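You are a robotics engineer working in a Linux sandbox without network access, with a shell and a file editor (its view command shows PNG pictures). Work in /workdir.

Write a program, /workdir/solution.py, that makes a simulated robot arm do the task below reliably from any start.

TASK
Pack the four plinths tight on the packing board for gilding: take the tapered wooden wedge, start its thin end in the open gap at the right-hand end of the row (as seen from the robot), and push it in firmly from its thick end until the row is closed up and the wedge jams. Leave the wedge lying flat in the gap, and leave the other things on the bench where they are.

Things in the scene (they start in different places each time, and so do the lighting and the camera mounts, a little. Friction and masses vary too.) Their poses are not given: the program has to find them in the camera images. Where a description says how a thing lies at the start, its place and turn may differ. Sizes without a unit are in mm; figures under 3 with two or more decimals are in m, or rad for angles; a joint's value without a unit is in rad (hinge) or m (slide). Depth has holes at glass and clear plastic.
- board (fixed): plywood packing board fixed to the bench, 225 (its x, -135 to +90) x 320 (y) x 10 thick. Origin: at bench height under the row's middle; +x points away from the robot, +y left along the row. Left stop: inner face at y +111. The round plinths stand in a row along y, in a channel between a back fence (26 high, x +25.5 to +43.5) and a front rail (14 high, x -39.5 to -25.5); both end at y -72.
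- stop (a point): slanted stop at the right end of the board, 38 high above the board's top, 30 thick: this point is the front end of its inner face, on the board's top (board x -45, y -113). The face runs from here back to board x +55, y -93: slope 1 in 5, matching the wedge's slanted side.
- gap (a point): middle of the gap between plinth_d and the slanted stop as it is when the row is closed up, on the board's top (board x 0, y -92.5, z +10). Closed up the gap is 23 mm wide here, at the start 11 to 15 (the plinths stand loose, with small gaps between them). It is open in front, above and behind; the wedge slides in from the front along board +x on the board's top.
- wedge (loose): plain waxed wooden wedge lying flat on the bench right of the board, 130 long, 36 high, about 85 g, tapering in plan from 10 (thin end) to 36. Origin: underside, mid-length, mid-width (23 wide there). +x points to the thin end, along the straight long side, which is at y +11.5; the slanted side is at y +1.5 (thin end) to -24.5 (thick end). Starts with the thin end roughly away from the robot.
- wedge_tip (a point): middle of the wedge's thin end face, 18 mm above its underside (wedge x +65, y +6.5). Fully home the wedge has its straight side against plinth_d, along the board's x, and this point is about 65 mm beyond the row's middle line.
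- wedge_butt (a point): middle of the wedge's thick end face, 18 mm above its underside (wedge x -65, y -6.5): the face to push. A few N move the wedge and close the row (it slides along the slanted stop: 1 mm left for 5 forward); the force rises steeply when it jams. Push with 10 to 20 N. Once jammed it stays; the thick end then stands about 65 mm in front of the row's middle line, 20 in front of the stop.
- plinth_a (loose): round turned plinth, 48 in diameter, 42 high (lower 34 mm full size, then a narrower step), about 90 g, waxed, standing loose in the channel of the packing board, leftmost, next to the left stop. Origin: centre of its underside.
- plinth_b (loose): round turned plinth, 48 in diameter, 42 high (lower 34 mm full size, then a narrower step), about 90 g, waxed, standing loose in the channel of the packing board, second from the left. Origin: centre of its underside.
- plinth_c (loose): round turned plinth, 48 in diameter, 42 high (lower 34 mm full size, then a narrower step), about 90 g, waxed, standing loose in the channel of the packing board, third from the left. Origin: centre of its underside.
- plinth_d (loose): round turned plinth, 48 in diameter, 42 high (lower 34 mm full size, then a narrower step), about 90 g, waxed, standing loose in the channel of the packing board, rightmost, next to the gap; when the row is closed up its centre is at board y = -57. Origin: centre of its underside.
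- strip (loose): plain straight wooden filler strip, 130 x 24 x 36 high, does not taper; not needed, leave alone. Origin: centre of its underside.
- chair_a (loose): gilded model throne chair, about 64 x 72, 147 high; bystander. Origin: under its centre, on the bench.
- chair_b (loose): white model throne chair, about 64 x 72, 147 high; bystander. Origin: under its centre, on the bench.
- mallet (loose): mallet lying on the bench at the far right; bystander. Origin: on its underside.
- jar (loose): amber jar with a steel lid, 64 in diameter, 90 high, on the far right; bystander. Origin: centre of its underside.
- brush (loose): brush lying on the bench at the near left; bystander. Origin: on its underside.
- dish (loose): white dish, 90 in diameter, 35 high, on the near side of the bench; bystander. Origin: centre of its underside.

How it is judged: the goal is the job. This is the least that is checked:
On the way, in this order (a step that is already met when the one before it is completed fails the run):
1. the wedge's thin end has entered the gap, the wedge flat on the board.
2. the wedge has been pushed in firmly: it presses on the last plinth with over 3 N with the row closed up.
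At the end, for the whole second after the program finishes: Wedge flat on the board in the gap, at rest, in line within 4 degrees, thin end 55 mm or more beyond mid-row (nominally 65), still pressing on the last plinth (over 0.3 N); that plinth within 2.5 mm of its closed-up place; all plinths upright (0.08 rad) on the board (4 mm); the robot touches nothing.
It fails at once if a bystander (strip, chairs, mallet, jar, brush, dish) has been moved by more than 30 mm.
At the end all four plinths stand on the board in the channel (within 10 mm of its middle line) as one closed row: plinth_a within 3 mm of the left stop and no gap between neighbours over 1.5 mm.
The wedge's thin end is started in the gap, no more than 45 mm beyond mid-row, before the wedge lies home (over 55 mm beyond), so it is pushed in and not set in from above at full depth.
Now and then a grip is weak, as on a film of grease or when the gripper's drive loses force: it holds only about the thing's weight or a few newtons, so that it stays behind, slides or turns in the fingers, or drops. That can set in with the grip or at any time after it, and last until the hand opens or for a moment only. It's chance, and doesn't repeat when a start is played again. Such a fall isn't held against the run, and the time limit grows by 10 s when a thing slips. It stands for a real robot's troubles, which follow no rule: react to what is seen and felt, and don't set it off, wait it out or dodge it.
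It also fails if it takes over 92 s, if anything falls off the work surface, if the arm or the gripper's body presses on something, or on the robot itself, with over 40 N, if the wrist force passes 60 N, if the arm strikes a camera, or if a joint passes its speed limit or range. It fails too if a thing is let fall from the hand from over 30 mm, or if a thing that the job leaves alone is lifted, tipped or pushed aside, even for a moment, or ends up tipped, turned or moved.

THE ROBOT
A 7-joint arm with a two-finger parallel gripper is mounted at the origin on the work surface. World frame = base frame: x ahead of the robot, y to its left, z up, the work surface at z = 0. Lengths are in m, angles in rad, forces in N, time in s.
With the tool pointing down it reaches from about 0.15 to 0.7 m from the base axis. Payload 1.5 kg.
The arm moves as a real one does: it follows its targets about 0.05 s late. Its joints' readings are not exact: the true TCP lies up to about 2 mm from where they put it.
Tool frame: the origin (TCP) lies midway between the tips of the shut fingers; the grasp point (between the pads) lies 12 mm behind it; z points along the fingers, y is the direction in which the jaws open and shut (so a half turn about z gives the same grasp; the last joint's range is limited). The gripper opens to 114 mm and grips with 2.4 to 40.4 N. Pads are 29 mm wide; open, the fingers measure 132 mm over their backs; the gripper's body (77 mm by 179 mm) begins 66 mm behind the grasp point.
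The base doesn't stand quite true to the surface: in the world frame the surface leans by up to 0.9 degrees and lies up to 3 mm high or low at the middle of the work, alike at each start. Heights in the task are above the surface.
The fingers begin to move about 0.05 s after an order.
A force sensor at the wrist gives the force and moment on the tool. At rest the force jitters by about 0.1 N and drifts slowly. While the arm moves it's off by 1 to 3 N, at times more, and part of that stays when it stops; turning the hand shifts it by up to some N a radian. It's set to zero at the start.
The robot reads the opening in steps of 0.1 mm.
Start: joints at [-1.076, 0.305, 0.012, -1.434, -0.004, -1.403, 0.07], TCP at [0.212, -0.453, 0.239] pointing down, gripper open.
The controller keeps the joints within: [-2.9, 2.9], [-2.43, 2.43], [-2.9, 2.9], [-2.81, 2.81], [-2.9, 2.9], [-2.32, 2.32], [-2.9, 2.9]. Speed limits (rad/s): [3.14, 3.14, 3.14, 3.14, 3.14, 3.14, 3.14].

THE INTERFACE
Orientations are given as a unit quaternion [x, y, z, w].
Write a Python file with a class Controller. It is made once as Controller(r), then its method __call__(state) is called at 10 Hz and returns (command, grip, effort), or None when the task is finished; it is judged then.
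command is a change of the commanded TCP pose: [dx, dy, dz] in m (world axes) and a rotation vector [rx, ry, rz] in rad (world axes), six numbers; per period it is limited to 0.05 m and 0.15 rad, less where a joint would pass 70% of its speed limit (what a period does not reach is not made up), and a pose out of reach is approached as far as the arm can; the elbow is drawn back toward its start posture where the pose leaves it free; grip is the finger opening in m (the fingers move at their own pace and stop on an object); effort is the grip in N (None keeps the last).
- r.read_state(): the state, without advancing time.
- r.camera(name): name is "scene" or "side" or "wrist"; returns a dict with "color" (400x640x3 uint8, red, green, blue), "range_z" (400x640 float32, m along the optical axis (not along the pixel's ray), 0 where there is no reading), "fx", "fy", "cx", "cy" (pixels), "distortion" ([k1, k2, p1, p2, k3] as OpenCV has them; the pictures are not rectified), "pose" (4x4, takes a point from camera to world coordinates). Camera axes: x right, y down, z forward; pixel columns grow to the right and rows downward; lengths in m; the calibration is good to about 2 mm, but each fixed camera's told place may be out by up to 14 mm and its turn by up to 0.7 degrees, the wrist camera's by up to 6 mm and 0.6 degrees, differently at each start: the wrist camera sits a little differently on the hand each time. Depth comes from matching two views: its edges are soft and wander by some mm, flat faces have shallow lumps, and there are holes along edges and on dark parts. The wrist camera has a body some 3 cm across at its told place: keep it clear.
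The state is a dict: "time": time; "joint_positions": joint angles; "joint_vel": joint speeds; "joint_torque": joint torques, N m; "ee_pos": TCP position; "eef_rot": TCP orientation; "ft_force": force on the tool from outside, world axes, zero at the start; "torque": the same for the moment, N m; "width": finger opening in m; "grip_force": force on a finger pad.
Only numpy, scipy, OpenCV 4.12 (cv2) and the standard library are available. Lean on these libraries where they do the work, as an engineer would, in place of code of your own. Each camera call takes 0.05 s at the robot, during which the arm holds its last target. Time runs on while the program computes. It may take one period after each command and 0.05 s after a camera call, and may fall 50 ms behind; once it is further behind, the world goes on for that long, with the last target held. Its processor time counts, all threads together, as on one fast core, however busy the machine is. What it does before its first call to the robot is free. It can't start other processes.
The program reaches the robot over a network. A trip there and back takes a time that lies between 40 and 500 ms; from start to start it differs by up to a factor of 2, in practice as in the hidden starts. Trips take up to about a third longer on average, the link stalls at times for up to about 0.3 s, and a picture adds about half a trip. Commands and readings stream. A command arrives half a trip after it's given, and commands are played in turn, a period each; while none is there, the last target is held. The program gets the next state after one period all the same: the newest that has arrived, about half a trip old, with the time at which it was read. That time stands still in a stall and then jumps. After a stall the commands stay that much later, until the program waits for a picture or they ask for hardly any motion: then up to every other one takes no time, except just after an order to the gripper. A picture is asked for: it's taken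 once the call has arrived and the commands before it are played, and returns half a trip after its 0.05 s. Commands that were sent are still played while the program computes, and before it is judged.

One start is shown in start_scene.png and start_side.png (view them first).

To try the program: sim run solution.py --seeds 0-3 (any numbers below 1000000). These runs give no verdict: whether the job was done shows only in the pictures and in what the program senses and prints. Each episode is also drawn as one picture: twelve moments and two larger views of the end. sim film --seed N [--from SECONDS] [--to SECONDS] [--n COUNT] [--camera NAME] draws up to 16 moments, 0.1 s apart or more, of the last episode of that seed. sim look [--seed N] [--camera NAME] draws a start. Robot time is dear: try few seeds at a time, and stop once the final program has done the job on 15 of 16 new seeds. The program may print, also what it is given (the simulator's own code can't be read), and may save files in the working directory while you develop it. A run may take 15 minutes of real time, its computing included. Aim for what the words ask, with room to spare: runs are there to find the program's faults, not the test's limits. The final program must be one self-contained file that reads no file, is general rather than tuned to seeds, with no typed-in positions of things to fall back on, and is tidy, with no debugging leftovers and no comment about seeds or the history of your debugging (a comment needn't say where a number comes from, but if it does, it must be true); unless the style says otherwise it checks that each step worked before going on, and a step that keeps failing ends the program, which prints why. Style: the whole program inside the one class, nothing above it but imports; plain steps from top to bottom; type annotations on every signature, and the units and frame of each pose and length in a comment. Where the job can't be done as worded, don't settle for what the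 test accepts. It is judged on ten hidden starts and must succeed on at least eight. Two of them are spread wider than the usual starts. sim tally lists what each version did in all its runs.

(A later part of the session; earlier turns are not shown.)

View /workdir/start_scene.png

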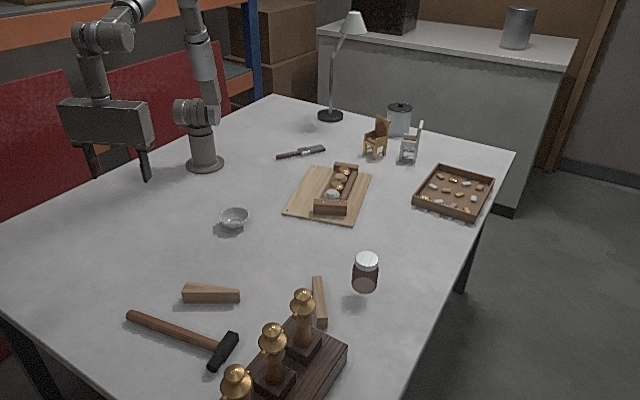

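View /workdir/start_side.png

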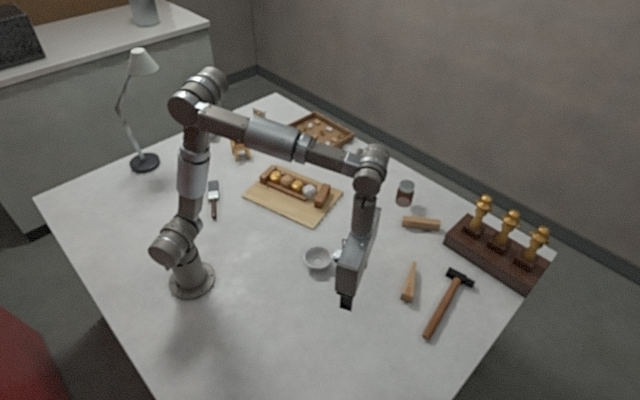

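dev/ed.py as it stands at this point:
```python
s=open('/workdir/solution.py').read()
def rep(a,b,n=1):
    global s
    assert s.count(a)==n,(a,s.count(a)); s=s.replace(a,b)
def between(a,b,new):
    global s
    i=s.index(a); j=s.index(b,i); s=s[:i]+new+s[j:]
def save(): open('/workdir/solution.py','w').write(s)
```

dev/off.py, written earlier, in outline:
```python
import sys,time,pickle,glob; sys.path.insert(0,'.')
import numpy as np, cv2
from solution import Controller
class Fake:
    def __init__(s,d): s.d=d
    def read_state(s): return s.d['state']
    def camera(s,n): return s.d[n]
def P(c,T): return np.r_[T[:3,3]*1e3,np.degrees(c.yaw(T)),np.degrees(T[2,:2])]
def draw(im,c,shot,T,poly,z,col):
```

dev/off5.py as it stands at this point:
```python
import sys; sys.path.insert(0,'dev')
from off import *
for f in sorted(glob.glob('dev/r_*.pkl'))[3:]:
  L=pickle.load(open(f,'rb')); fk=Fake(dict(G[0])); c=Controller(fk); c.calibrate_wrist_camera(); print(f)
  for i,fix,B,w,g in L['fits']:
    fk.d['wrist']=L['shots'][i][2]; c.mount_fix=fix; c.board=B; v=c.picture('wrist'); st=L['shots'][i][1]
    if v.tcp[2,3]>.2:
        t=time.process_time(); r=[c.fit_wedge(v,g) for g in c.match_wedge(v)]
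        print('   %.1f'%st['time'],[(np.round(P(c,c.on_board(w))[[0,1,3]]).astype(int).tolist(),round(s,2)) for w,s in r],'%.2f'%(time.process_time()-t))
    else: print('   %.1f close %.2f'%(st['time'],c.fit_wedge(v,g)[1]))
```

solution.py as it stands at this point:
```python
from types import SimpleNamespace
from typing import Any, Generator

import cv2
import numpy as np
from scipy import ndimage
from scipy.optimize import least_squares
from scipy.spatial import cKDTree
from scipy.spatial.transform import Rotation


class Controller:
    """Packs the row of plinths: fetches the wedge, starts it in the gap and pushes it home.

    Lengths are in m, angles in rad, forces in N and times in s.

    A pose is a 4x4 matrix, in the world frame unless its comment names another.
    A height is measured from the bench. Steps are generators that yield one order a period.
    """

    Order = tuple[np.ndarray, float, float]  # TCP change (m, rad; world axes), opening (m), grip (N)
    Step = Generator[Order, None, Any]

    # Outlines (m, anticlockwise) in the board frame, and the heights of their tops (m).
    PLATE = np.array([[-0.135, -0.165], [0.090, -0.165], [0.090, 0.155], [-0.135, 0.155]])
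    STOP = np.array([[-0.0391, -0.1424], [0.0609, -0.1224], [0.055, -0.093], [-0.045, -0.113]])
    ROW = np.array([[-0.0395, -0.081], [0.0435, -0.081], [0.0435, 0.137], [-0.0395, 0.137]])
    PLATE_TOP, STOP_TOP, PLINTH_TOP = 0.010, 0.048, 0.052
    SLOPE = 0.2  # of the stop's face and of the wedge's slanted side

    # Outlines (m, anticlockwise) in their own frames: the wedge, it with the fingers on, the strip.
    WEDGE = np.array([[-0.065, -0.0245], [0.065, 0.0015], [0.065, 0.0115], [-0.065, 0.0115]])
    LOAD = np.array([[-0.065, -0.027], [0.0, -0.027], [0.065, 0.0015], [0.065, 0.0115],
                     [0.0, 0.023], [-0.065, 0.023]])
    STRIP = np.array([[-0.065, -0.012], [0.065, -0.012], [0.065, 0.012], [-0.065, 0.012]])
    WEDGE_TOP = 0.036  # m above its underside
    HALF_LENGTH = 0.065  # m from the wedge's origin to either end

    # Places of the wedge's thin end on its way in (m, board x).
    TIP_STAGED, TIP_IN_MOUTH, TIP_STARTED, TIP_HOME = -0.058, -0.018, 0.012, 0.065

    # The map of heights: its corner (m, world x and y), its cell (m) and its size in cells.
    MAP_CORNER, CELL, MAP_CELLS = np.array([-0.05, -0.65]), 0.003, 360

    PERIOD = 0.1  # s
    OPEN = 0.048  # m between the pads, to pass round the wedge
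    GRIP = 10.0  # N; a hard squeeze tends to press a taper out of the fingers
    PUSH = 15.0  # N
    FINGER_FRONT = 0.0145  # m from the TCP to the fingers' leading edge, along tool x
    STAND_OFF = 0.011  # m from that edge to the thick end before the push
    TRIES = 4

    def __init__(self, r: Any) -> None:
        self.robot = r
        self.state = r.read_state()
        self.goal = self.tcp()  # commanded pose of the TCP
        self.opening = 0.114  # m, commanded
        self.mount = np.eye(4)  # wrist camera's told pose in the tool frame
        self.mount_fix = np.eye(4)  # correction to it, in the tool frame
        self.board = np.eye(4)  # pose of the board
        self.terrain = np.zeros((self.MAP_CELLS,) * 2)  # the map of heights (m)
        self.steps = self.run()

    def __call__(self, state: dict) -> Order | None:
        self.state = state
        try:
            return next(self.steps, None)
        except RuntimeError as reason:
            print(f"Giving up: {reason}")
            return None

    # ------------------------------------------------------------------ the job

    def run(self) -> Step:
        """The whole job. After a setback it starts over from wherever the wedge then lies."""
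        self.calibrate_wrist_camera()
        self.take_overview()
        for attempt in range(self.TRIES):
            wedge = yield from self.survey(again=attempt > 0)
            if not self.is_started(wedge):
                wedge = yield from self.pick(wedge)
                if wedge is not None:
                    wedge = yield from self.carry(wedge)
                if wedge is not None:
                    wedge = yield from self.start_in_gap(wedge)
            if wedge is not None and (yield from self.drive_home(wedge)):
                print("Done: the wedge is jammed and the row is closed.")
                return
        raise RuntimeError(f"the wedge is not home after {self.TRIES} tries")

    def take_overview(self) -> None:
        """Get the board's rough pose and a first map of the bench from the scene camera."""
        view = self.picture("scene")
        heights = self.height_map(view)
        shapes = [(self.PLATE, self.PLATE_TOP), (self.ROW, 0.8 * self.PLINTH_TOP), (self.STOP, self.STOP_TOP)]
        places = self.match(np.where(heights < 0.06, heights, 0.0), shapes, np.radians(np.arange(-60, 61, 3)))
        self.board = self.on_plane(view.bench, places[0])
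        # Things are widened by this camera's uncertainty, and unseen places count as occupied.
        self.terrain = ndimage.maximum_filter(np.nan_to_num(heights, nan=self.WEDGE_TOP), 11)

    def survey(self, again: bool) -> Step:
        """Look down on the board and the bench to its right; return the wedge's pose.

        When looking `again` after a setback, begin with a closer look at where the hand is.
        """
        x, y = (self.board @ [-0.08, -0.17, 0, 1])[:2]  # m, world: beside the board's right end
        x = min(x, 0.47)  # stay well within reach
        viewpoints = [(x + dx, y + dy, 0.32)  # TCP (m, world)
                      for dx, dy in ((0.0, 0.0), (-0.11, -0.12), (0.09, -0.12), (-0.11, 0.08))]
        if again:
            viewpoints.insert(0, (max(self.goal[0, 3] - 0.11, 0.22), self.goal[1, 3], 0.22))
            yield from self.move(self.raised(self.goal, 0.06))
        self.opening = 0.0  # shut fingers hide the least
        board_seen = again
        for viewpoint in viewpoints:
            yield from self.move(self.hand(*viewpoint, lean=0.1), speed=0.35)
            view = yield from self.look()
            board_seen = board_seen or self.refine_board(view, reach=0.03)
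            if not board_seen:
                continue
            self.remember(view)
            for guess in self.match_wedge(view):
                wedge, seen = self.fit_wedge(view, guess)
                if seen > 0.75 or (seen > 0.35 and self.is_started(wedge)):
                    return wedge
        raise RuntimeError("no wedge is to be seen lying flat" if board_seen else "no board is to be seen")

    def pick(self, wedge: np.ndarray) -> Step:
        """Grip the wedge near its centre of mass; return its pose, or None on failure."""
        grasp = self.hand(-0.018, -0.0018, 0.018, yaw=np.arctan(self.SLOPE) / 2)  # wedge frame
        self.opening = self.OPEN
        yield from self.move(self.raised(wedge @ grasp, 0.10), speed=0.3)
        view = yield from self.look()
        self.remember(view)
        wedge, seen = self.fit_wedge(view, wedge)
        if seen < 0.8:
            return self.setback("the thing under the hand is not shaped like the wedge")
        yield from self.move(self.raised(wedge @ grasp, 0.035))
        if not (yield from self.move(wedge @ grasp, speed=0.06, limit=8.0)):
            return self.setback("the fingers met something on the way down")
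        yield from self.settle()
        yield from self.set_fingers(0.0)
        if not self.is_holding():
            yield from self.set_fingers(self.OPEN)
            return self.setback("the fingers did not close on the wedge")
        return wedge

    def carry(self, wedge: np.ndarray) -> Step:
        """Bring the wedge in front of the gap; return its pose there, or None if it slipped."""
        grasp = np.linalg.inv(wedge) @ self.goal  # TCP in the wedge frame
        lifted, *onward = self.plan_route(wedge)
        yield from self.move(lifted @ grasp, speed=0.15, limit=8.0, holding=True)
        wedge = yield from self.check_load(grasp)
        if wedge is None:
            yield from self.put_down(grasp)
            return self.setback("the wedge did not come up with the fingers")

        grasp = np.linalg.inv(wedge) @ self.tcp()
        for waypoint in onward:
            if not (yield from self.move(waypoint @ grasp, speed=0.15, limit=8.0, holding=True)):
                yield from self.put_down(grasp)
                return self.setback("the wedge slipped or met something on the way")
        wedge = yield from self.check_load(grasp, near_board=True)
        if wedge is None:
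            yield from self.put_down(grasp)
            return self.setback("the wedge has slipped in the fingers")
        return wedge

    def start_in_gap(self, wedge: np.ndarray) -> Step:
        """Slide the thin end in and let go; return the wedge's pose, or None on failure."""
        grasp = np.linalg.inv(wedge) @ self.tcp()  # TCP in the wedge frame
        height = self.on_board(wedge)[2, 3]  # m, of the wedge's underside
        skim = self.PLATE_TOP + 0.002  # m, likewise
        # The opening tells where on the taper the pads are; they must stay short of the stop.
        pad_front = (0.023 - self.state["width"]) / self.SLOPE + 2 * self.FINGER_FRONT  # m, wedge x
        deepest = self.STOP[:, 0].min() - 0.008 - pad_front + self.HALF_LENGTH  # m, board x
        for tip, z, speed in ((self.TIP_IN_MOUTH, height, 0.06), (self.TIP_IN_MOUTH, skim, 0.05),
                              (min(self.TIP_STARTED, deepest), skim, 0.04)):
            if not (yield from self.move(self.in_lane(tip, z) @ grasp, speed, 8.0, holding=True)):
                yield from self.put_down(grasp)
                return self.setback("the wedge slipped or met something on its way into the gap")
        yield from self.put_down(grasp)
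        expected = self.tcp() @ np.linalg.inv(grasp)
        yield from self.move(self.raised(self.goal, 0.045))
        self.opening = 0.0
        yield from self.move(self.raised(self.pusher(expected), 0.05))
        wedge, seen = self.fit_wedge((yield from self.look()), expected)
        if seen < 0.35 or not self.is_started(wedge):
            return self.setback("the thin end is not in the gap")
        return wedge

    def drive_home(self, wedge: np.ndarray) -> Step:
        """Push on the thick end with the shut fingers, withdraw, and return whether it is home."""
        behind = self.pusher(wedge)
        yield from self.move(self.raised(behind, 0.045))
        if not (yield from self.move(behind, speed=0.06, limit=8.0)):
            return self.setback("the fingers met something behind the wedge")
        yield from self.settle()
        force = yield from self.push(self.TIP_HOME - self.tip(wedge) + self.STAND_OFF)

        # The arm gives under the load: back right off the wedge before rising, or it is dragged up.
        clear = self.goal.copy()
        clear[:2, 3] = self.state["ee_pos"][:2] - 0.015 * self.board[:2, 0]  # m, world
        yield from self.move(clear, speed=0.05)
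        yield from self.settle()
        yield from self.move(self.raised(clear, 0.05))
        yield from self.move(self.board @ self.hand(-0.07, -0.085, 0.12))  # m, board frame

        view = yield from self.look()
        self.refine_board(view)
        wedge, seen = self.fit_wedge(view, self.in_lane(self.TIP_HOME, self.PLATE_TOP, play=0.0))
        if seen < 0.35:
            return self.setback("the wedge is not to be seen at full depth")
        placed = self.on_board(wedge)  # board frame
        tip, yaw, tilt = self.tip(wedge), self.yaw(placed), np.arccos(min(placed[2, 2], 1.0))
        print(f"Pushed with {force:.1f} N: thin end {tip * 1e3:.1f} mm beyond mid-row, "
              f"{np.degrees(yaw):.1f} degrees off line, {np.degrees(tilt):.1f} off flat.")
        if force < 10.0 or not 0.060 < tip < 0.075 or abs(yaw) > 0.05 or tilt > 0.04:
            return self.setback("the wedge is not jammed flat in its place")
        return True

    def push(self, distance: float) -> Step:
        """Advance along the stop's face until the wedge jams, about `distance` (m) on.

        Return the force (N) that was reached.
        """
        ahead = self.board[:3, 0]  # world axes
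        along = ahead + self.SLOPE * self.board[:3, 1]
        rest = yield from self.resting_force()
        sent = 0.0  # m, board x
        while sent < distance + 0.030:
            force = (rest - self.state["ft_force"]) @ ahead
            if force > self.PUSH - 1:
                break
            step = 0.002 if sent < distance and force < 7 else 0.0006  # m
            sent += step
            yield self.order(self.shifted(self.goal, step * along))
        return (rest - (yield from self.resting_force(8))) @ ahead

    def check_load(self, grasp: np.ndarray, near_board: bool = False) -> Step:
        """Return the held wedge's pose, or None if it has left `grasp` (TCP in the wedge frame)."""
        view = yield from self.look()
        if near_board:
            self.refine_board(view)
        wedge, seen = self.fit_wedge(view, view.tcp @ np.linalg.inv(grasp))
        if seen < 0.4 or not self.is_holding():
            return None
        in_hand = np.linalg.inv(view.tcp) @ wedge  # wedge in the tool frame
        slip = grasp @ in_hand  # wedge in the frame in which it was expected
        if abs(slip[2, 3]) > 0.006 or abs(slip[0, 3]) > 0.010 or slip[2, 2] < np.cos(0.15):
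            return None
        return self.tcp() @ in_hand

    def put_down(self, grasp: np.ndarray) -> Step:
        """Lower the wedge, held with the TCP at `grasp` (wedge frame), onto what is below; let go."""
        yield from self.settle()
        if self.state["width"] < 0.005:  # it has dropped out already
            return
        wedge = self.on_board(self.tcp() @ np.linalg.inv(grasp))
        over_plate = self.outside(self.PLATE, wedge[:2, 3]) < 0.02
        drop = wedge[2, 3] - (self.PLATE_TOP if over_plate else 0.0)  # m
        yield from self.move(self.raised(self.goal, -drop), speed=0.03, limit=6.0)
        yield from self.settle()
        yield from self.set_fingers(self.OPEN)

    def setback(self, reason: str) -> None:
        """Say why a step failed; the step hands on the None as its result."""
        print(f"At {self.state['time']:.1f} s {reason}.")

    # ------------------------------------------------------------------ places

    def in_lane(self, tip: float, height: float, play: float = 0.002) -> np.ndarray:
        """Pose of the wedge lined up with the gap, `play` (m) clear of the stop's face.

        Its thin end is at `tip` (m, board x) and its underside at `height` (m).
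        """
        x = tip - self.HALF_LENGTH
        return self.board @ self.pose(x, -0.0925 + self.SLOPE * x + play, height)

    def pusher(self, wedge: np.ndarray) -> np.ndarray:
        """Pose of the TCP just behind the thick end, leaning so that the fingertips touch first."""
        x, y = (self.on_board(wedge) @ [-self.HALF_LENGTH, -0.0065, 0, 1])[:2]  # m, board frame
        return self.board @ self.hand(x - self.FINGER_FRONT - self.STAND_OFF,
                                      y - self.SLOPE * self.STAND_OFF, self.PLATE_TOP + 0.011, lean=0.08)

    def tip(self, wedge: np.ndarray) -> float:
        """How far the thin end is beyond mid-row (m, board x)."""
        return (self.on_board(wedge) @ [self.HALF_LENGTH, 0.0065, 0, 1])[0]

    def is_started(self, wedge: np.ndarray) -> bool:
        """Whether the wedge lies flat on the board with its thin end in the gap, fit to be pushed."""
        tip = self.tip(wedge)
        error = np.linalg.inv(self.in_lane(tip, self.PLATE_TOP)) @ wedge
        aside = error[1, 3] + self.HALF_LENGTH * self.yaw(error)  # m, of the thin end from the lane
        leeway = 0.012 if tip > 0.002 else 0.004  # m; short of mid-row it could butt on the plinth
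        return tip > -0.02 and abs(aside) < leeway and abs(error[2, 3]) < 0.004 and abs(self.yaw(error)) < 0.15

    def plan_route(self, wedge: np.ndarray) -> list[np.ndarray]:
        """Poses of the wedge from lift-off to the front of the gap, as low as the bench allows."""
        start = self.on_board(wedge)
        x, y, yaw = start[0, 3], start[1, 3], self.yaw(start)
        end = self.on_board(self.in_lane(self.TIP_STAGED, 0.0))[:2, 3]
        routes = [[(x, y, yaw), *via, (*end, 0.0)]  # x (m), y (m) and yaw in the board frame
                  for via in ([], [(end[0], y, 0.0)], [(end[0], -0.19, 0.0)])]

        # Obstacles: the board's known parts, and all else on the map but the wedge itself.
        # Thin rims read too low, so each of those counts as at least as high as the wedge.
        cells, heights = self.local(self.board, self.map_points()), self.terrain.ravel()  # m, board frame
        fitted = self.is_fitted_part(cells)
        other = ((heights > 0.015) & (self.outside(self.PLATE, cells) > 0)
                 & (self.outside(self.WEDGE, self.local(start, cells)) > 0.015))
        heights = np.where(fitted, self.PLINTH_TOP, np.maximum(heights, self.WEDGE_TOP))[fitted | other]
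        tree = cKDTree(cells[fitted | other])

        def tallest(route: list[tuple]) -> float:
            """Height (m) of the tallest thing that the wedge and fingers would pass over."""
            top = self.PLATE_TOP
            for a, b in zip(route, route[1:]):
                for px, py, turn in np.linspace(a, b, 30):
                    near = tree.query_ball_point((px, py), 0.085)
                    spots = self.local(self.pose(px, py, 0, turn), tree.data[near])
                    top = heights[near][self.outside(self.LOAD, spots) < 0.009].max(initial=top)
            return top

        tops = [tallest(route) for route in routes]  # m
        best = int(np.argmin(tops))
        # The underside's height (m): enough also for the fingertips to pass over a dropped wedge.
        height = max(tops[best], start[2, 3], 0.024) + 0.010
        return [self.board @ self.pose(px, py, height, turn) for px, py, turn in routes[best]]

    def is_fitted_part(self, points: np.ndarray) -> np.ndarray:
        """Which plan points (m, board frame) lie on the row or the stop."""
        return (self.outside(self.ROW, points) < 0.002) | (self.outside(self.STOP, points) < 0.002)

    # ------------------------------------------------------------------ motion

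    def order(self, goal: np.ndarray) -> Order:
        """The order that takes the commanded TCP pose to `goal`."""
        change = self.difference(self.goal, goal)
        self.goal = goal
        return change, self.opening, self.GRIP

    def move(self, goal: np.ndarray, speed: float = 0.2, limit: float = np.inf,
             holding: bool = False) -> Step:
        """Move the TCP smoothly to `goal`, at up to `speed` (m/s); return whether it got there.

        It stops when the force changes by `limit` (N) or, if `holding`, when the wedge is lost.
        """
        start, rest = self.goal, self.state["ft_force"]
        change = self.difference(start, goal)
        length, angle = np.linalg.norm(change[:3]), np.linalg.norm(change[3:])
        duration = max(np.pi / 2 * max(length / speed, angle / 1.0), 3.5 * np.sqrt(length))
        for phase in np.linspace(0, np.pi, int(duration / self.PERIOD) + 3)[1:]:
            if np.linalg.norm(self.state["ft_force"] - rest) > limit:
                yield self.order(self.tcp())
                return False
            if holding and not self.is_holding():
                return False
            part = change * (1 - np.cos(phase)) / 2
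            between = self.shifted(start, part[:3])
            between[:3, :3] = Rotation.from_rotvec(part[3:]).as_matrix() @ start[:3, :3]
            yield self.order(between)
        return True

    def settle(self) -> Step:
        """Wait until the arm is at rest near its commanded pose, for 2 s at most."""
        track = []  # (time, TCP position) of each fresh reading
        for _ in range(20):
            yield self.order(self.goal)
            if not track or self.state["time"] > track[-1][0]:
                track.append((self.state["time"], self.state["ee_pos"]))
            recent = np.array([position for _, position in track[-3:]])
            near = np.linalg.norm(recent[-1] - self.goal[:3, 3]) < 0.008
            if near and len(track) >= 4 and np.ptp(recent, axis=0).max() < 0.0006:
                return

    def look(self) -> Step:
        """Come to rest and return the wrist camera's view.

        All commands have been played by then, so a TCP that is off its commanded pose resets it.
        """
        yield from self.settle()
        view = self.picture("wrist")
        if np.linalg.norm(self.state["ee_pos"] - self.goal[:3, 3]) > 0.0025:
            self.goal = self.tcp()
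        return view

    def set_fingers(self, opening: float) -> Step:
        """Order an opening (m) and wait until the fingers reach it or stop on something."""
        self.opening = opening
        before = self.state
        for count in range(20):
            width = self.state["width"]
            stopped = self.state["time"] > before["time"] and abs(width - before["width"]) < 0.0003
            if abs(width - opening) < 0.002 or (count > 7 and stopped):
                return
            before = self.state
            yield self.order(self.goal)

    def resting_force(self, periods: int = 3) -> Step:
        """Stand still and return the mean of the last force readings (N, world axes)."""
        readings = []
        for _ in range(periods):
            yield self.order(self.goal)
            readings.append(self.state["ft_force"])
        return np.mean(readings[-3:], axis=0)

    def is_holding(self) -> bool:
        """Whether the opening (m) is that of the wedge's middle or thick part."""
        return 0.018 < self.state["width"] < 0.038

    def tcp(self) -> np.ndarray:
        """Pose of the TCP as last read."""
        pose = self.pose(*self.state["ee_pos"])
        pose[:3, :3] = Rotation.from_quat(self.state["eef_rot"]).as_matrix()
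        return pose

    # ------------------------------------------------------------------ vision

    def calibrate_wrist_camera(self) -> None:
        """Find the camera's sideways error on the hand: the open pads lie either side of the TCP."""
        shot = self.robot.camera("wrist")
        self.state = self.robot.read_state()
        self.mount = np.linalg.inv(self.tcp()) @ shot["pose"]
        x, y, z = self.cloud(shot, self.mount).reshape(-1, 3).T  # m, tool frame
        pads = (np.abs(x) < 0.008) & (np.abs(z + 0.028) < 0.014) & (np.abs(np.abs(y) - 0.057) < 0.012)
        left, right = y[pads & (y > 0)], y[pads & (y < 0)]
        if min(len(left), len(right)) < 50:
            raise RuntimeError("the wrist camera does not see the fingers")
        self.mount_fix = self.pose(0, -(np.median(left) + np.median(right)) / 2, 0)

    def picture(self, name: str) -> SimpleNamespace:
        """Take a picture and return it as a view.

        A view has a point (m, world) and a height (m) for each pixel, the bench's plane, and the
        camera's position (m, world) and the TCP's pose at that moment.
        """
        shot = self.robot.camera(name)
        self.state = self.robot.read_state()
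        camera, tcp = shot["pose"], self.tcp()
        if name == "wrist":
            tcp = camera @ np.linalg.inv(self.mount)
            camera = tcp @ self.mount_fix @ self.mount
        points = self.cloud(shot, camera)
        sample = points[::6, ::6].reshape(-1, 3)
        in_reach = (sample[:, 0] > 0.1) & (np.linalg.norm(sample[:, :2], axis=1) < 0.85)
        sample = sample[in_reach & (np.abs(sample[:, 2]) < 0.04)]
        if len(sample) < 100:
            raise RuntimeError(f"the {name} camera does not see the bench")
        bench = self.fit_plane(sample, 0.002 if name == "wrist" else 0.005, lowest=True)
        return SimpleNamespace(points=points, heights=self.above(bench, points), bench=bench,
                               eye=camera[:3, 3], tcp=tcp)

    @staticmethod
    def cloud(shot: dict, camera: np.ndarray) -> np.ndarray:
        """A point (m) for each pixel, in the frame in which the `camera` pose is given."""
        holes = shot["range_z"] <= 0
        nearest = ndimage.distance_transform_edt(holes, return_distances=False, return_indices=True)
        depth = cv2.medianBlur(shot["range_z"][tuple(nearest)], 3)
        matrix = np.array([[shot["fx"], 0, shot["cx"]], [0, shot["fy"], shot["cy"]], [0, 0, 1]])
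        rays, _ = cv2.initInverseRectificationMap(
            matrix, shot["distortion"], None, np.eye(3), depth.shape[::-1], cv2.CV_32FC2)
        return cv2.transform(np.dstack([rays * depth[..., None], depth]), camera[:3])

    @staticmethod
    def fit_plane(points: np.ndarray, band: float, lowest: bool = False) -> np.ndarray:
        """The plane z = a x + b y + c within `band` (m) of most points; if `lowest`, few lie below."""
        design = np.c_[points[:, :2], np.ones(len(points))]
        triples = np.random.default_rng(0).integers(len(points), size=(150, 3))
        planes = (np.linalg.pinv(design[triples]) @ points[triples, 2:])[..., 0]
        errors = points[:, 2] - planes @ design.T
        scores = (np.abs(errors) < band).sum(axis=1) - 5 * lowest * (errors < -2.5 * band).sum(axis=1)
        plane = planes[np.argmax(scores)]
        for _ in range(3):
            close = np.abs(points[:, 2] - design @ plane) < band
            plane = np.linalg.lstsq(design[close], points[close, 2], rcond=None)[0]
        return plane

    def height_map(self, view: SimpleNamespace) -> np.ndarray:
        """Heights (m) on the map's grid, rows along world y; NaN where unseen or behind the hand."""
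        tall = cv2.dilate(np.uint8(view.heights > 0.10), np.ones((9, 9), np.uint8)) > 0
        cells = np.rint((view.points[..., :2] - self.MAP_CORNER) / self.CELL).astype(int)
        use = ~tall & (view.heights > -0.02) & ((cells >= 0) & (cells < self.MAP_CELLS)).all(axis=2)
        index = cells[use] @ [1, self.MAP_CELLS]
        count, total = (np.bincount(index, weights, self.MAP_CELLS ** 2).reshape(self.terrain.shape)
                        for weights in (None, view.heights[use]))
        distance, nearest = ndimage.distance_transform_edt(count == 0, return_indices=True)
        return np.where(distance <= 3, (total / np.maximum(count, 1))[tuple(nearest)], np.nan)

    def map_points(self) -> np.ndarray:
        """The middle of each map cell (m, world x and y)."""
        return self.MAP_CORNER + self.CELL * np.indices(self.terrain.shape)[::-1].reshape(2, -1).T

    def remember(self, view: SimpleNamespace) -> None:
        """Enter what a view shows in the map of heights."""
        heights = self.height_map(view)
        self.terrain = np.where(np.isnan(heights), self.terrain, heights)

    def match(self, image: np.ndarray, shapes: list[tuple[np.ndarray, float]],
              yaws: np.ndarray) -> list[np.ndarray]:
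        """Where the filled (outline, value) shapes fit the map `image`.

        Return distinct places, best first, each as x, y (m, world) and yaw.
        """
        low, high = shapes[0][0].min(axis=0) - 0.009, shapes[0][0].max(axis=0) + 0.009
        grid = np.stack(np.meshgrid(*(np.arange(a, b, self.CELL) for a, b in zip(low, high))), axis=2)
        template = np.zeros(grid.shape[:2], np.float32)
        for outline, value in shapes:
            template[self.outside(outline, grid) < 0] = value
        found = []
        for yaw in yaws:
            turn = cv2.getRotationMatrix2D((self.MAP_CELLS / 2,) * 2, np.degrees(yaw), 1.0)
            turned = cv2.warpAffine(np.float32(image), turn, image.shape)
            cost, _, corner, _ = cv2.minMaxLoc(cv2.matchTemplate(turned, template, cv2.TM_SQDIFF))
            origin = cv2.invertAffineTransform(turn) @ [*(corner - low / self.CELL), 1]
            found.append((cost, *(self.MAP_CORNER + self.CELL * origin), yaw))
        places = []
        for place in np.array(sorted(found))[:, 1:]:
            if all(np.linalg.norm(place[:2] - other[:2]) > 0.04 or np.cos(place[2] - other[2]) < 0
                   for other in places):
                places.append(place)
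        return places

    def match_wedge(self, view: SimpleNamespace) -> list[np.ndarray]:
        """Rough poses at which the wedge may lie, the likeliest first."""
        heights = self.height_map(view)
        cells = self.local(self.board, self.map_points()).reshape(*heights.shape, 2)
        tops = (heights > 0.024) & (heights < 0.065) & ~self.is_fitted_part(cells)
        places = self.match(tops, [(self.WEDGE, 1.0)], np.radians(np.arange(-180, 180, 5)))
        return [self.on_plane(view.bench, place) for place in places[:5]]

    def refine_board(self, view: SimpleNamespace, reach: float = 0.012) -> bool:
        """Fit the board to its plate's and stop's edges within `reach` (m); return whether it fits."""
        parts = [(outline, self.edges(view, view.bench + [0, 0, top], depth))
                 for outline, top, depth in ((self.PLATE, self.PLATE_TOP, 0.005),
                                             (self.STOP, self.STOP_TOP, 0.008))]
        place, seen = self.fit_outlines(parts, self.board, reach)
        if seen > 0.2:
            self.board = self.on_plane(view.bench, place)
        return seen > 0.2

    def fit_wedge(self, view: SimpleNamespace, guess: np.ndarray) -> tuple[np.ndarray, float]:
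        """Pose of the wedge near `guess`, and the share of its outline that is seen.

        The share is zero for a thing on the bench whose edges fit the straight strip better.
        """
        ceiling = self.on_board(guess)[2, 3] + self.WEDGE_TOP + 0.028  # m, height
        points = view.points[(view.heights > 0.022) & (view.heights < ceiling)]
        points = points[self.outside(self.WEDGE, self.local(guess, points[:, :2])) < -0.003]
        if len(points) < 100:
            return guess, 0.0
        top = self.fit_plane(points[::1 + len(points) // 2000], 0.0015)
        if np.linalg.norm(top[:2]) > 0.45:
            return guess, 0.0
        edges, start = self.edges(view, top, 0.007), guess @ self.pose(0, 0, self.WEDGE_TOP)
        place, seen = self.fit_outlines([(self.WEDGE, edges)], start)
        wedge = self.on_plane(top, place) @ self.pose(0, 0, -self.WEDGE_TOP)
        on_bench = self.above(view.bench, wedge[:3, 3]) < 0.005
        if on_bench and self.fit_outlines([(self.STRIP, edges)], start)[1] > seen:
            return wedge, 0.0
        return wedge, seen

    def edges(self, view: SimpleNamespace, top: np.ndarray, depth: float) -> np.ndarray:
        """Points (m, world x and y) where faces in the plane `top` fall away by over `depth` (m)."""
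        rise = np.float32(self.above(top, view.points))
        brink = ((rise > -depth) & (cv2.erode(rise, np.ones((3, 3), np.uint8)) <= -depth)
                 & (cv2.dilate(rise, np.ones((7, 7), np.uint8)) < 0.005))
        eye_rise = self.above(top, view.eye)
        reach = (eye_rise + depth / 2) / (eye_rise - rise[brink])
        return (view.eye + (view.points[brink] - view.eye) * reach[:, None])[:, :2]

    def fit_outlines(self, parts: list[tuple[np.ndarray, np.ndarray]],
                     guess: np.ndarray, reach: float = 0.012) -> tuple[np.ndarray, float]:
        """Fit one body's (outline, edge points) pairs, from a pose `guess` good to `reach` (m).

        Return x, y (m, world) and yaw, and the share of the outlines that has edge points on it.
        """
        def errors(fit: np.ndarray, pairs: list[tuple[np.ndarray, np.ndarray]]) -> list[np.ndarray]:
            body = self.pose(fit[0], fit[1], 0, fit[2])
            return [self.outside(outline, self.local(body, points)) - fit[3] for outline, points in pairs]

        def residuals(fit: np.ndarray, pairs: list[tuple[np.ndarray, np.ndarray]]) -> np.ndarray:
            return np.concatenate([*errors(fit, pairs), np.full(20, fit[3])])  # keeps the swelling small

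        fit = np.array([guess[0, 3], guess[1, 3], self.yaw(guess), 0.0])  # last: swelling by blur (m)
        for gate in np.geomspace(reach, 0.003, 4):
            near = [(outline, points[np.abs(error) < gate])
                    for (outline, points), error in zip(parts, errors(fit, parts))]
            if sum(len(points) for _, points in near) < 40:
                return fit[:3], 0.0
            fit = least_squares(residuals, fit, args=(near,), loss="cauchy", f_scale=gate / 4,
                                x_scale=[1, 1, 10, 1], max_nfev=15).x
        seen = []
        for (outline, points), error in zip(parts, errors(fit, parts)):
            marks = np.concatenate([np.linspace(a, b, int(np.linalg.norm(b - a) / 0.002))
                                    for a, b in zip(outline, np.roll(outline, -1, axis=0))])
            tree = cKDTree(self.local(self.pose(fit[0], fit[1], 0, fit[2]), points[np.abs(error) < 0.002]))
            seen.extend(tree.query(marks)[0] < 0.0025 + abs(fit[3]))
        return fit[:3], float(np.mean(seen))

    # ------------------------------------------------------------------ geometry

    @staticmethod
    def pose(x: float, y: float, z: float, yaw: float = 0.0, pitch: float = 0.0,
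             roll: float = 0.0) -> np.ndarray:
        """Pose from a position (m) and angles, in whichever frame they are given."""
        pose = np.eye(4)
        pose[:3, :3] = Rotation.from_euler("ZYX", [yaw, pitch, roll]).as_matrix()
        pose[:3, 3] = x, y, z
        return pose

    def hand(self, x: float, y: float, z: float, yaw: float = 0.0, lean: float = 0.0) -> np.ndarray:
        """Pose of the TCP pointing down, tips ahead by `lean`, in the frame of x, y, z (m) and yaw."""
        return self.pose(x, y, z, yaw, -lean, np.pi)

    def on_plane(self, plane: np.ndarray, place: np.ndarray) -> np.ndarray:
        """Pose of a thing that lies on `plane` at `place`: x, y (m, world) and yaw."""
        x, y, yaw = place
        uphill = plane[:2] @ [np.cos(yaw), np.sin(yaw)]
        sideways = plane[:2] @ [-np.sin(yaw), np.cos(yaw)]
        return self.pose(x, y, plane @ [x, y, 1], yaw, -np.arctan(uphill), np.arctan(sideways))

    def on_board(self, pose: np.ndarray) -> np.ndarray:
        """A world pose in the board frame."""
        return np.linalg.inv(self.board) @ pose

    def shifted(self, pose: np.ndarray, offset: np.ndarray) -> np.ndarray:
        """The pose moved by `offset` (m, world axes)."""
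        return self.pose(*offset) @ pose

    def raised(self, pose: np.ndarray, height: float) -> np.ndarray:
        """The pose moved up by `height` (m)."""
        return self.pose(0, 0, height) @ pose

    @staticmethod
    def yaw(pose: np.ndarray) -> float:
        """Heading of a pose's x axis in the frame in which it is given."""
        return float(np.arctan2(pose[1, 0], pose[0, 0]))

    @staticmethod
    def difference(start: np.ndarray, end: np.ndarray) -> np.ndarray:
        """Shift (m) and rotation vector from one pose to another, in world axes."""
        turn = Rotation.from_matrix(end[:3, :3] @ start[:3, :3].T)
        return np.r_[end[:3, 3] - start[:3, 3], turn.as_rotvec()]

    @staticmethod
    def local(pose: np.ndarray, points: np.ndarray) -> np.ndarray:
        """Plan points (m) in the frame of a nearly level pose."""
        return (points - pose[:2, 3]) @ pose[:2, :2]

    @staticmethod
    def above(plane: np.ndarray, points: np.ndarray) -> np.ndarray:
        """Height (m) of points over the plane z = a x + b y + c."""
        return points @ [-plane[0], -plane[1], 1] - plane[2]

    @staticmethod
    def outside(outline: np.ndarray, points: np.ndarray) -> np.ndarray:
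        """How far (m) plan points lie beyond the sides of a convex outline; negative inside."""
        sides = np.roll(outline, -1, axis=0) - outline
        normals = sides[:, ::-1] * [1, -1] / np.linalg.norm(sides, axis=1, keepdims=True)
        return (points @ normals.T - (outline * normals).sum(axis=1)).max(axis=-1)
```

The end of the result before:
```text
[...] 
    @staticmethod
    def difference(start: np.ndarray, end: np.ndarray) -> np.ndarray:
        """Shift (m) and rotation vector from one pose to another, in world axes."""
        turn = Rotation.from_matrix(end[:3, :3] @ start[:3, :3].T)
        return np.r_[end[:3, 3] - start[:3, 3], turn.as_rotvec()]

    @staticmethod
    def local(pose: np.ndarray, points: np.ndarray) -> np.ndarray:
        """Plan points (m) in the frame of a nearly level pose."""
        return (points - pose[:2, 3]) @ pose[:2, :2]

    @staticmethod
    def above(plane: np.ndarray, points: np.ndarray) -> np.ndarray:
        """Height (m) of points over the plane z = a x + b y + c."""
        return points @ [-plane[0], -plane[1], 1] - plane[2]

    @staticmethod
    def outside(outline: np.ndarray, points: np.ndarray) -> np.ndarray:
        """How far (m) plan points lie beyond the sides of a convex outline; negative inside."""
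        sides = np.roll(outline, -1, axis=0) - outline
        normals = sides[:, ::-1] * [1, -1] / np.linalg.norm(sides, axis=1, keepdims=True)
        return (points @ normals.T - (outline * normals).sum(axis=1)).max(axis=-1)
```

```bash
cd /workdir/dev; python3 - <<'E'
from ed import *
rep("""        yield from self.move(lifted @ grasp, speed=0.15, limit=8.0, holding=True)
        wedge = yield from self.check_load(grasp)
""","""        rose = yield from self.move(lifted @ grasp, speed=0.15, limit=8.0, holding=True)
        wedge = (yield from self.check_load(grasp)) if rose else None
""")
rep("""        return tip > -0.02 and abs(aside) < leeway and abs(error[2, 3]) < 0.004 and abs(self.yaw(error)) < 0.15
""","""        return (tip > -0.02 and abs(aside) < leeway
                and abs(error[2, 3]) < 0.004 and abs(self.yaw(error)) < 0.15)
""")
save()
E
cd ..; cat > dev/off6.py <<'E'
import sys; sys.path.insert(0,'dev')
from off import *
from scipy.optimize import least_squares
for f in sorted(glob.glob('dev/r_*.pkl'))[4:]:
    L=pickle.load(open(f,'rb')); fk=Fake(dict(G[0])); c=Controller(fk); c.calibrate_wrist_camera()
    i,fix,B,w,g=L['fits'][-1]; fk.d['wrist']=L['shots'][-1][2]; c.mount_fix=fix; c.board=B; v=c.picture('wrist')
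    if v.tcp[2,3]>.2: continue
    c.refine_board(v); e=c.local(c.board,c.edges(v,v.bench+[0,0,.052],.004)); q=c.local(c.board,v.points[...,:2]); out=[]; hs=[]
    for y in (.087,.039,-.009,-.057):
        p=e[np.linalg.norm(e-[0,y],axis=1)<.0225]
        r=least_squares(lambda a:np.linalg.norm(p-a[:2],axis=1)-a[2],[0,y,.018],loss='cauchy',f_scale=.001).x; out.append(r[:2]*1e3)
        hs.append(np.median(v.heights[np.linalg.norm(q-r[:2],axis=2)<.012])*1e3)
    out=np.array(out); print('x',out[:,0],'y',out[:,1],'gaps',-np.diff(out[:,1])-48,'top',np.array(hs))
E
python3 dev/off6.py; sim run solution.py --seeds 100-107
```

```text
x [-0.93 -0.51 -1.71  1.09] y [ 87.11  38.92  -9.09 -57.05] gaps [ 0.19  0.01 -0.04] top [52.27 52.   52.2  52.07]
x [ 0.26  1.34 -1.83  1.53] y [ 85.94  38.62  -8.93 -56.14] gaps [-0.68 -0.44 -0.79] top [52.   51.84 51.88 51.79]
x [ 1.42  1.51 -1.43  1.51] y [ 87.    38.79  -8.82 -56.86] gaps [ 0.21 -0.39  0.04] top [52.35 52.29 52.25 52.2 ]
x [-0.59  1.43 -1.71  1.36] y [ 86.79  38.64  -8.85 -56.87] gaps [ 0.15 -0.51  0.02] top [52.15 52.02 52.1  52.05]
x [ 0.78  0.78 -1.81  1.18] y [ 86.21  38.26  -9.05 -56.97] gaps [-0.05 -0.69 -0.08] top [51.97 51.95 52.02 51.81]
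x [ 0.04  1.69 -1.77  1.87] y [ 86.77  38.53  -8.85 -56.67] gaps [ 0.24 -0.62 -0.18] top [52.28 52.06 52.29 52.16]
x [ 0.13  1.21 -1.81  1.65] y [ 86.04  38.61  -9.09 -56.26] gaps [-0.57 -0.3  -0.83] top [52.   51.82 51.93 51.76]
x [ 1.49  1.43 -1.38  1.7 ] y [ 87.08  38.65  -8.89 -56.84] gaps [ 0.42 -0.46 -0.05] top [52.31 52.19 52.34 52.18]
x [-0.01  1.82 -1.57  1.59] y [ 86.48  39.    -9.34 -56.57] gaps [-0.52  0.34 -0.77] top [52.13 51.93 52.03 51.98]
seed 100: ran (42.41 s, 0.97 s of it while the program computed)
  peaks (forces smoothed over 0.04 s; joint_speed as a share of its limit): {'wrist_N': 17.99, 'joint_speed': 0.16}
  printed:
    Pushed with 15.7 N: thin end 68.2 mm beyond mid-row, 0.4 degrees off line, 0.2 off flat.
    Done: the wedge is jammed and the row is closed.
seed 101: ran (43.73 s, 1.6 s of it while the program computed)
  peaks (forces smoothed over 0.04 s; joint_speed as a share of its limit): {'wrist_N': 17.83, 'joint_speed': 0.15}
  printed:
    Pushed with 15.3 N: thin end 68.7 mm beyond mid-row, 0.0 degrees off line, 0.4 off flat.
    Done: the wedge is jammed and the row is closed.
seed 102: ran (58.8 s, 1.39 s of it while the program computed)
  peaks (forces smoothed over 0.04 s; joint_speed as a share of its limit): {'wrist_N': 18.48, 'joint_speed': 0.16}
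  printed:
    At 22.5 s the wedge slipped or met something on its way into the gap.
    Pushed with 15.9 N: thin end 68.0 mm beyond mid-row, 0.1 degrees off line, 0.3 off flat.
    Done: the wedge is jammed and the row is closed.
seed 103: ran (43.91 s, 0.99 s of it while the program computed)
  peaks (forces smoothed over 0.04 s; joint_speed as a share of its limit): {'wrist_N': 16.98, 'joint_speed': 0.14}
  printed:
    Pushed with 14.9 N: thin end 69.0 mm beyond mid-row, 0.2 degrees off line, 0.1 off flat.
    Done: the wedge is jammed and the row is closed.
seed 104: ran (45.18 s, 0.84 s of it while the program computed)
  peaks (forces smoothed over 0.04 s; joint_speed as a share of its limit): {'wrist_N': 18.34, 'joint_speed': 0.2}
  printed:
    Pushed with 16.6 N: thin end 69.8 mm beyond mid-row, -0.2 degrees off line, 0.3 off flat.
    Done: the wedge is jammed and the row is closed.
seed 105: ran (41.11 s, 0.91 s of it while the program computed)
  peaks (forces smoothed over 0.04 s; joint_speed as a share of its limit): {'wrist_N': 17.7, 'joint_speed': 0.18}
  printed:
    Pushed with 15.7 N: thin end 68.2 mm beyond mid-row, 0.1 degrees off line, 0.4 off flat.
    Done: the wedge is jammed and the row is closed.
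seed 106: ran (45.08 s, 0.72 s of it while the program computed)
  peaks (forces smoothed over 0.04 s; joint_speed as a share of its limit): {'wrist_N': 17.44, 'joint_speed': 0.2}
  printed:
    Pushed with 15.8 N: thin end 69.2 mm beyond mid-row, 0.2 degrees off line, 0.3 off flat.
    Done: the wedge is jammed and the row is closed.
seed 107: ran (44.58 s, 0.95 s of it while the program computed)
  peaks (forces smoothed over 0.04 s; joint_speed as a share of its limit): {'wrist_N': 18.11, 'joint_speed': 0.13}
  printed:
    Pushed with 16.2 N: thin end 69.2 mm beyond mid-row, 0.1 degrees off line, 0.2 off flat.
    Done: the wedge is jammed and the row is closed.
seed 100 drawn, picture: /workdir/pics/film_34_100.png
seed 101 drawn, picture: /workdir/pics/film_34_101.png
seed 102 drawn, picture: /workdir/pics/film_34_102.png
seed 103 drawn, picture: /workdir/pics/film_34_103.png
seed 104 drawn, picture: /workdir/pics/film_34_104.png
seed 105 drawn, picture: /workdir/pics/film_34_105.png
seed 106 drawn, picture: /workdir/pics/film_34_106.png
seed 107 drawn, picture: /workdir/pics/film_34_107.png
8 run
```

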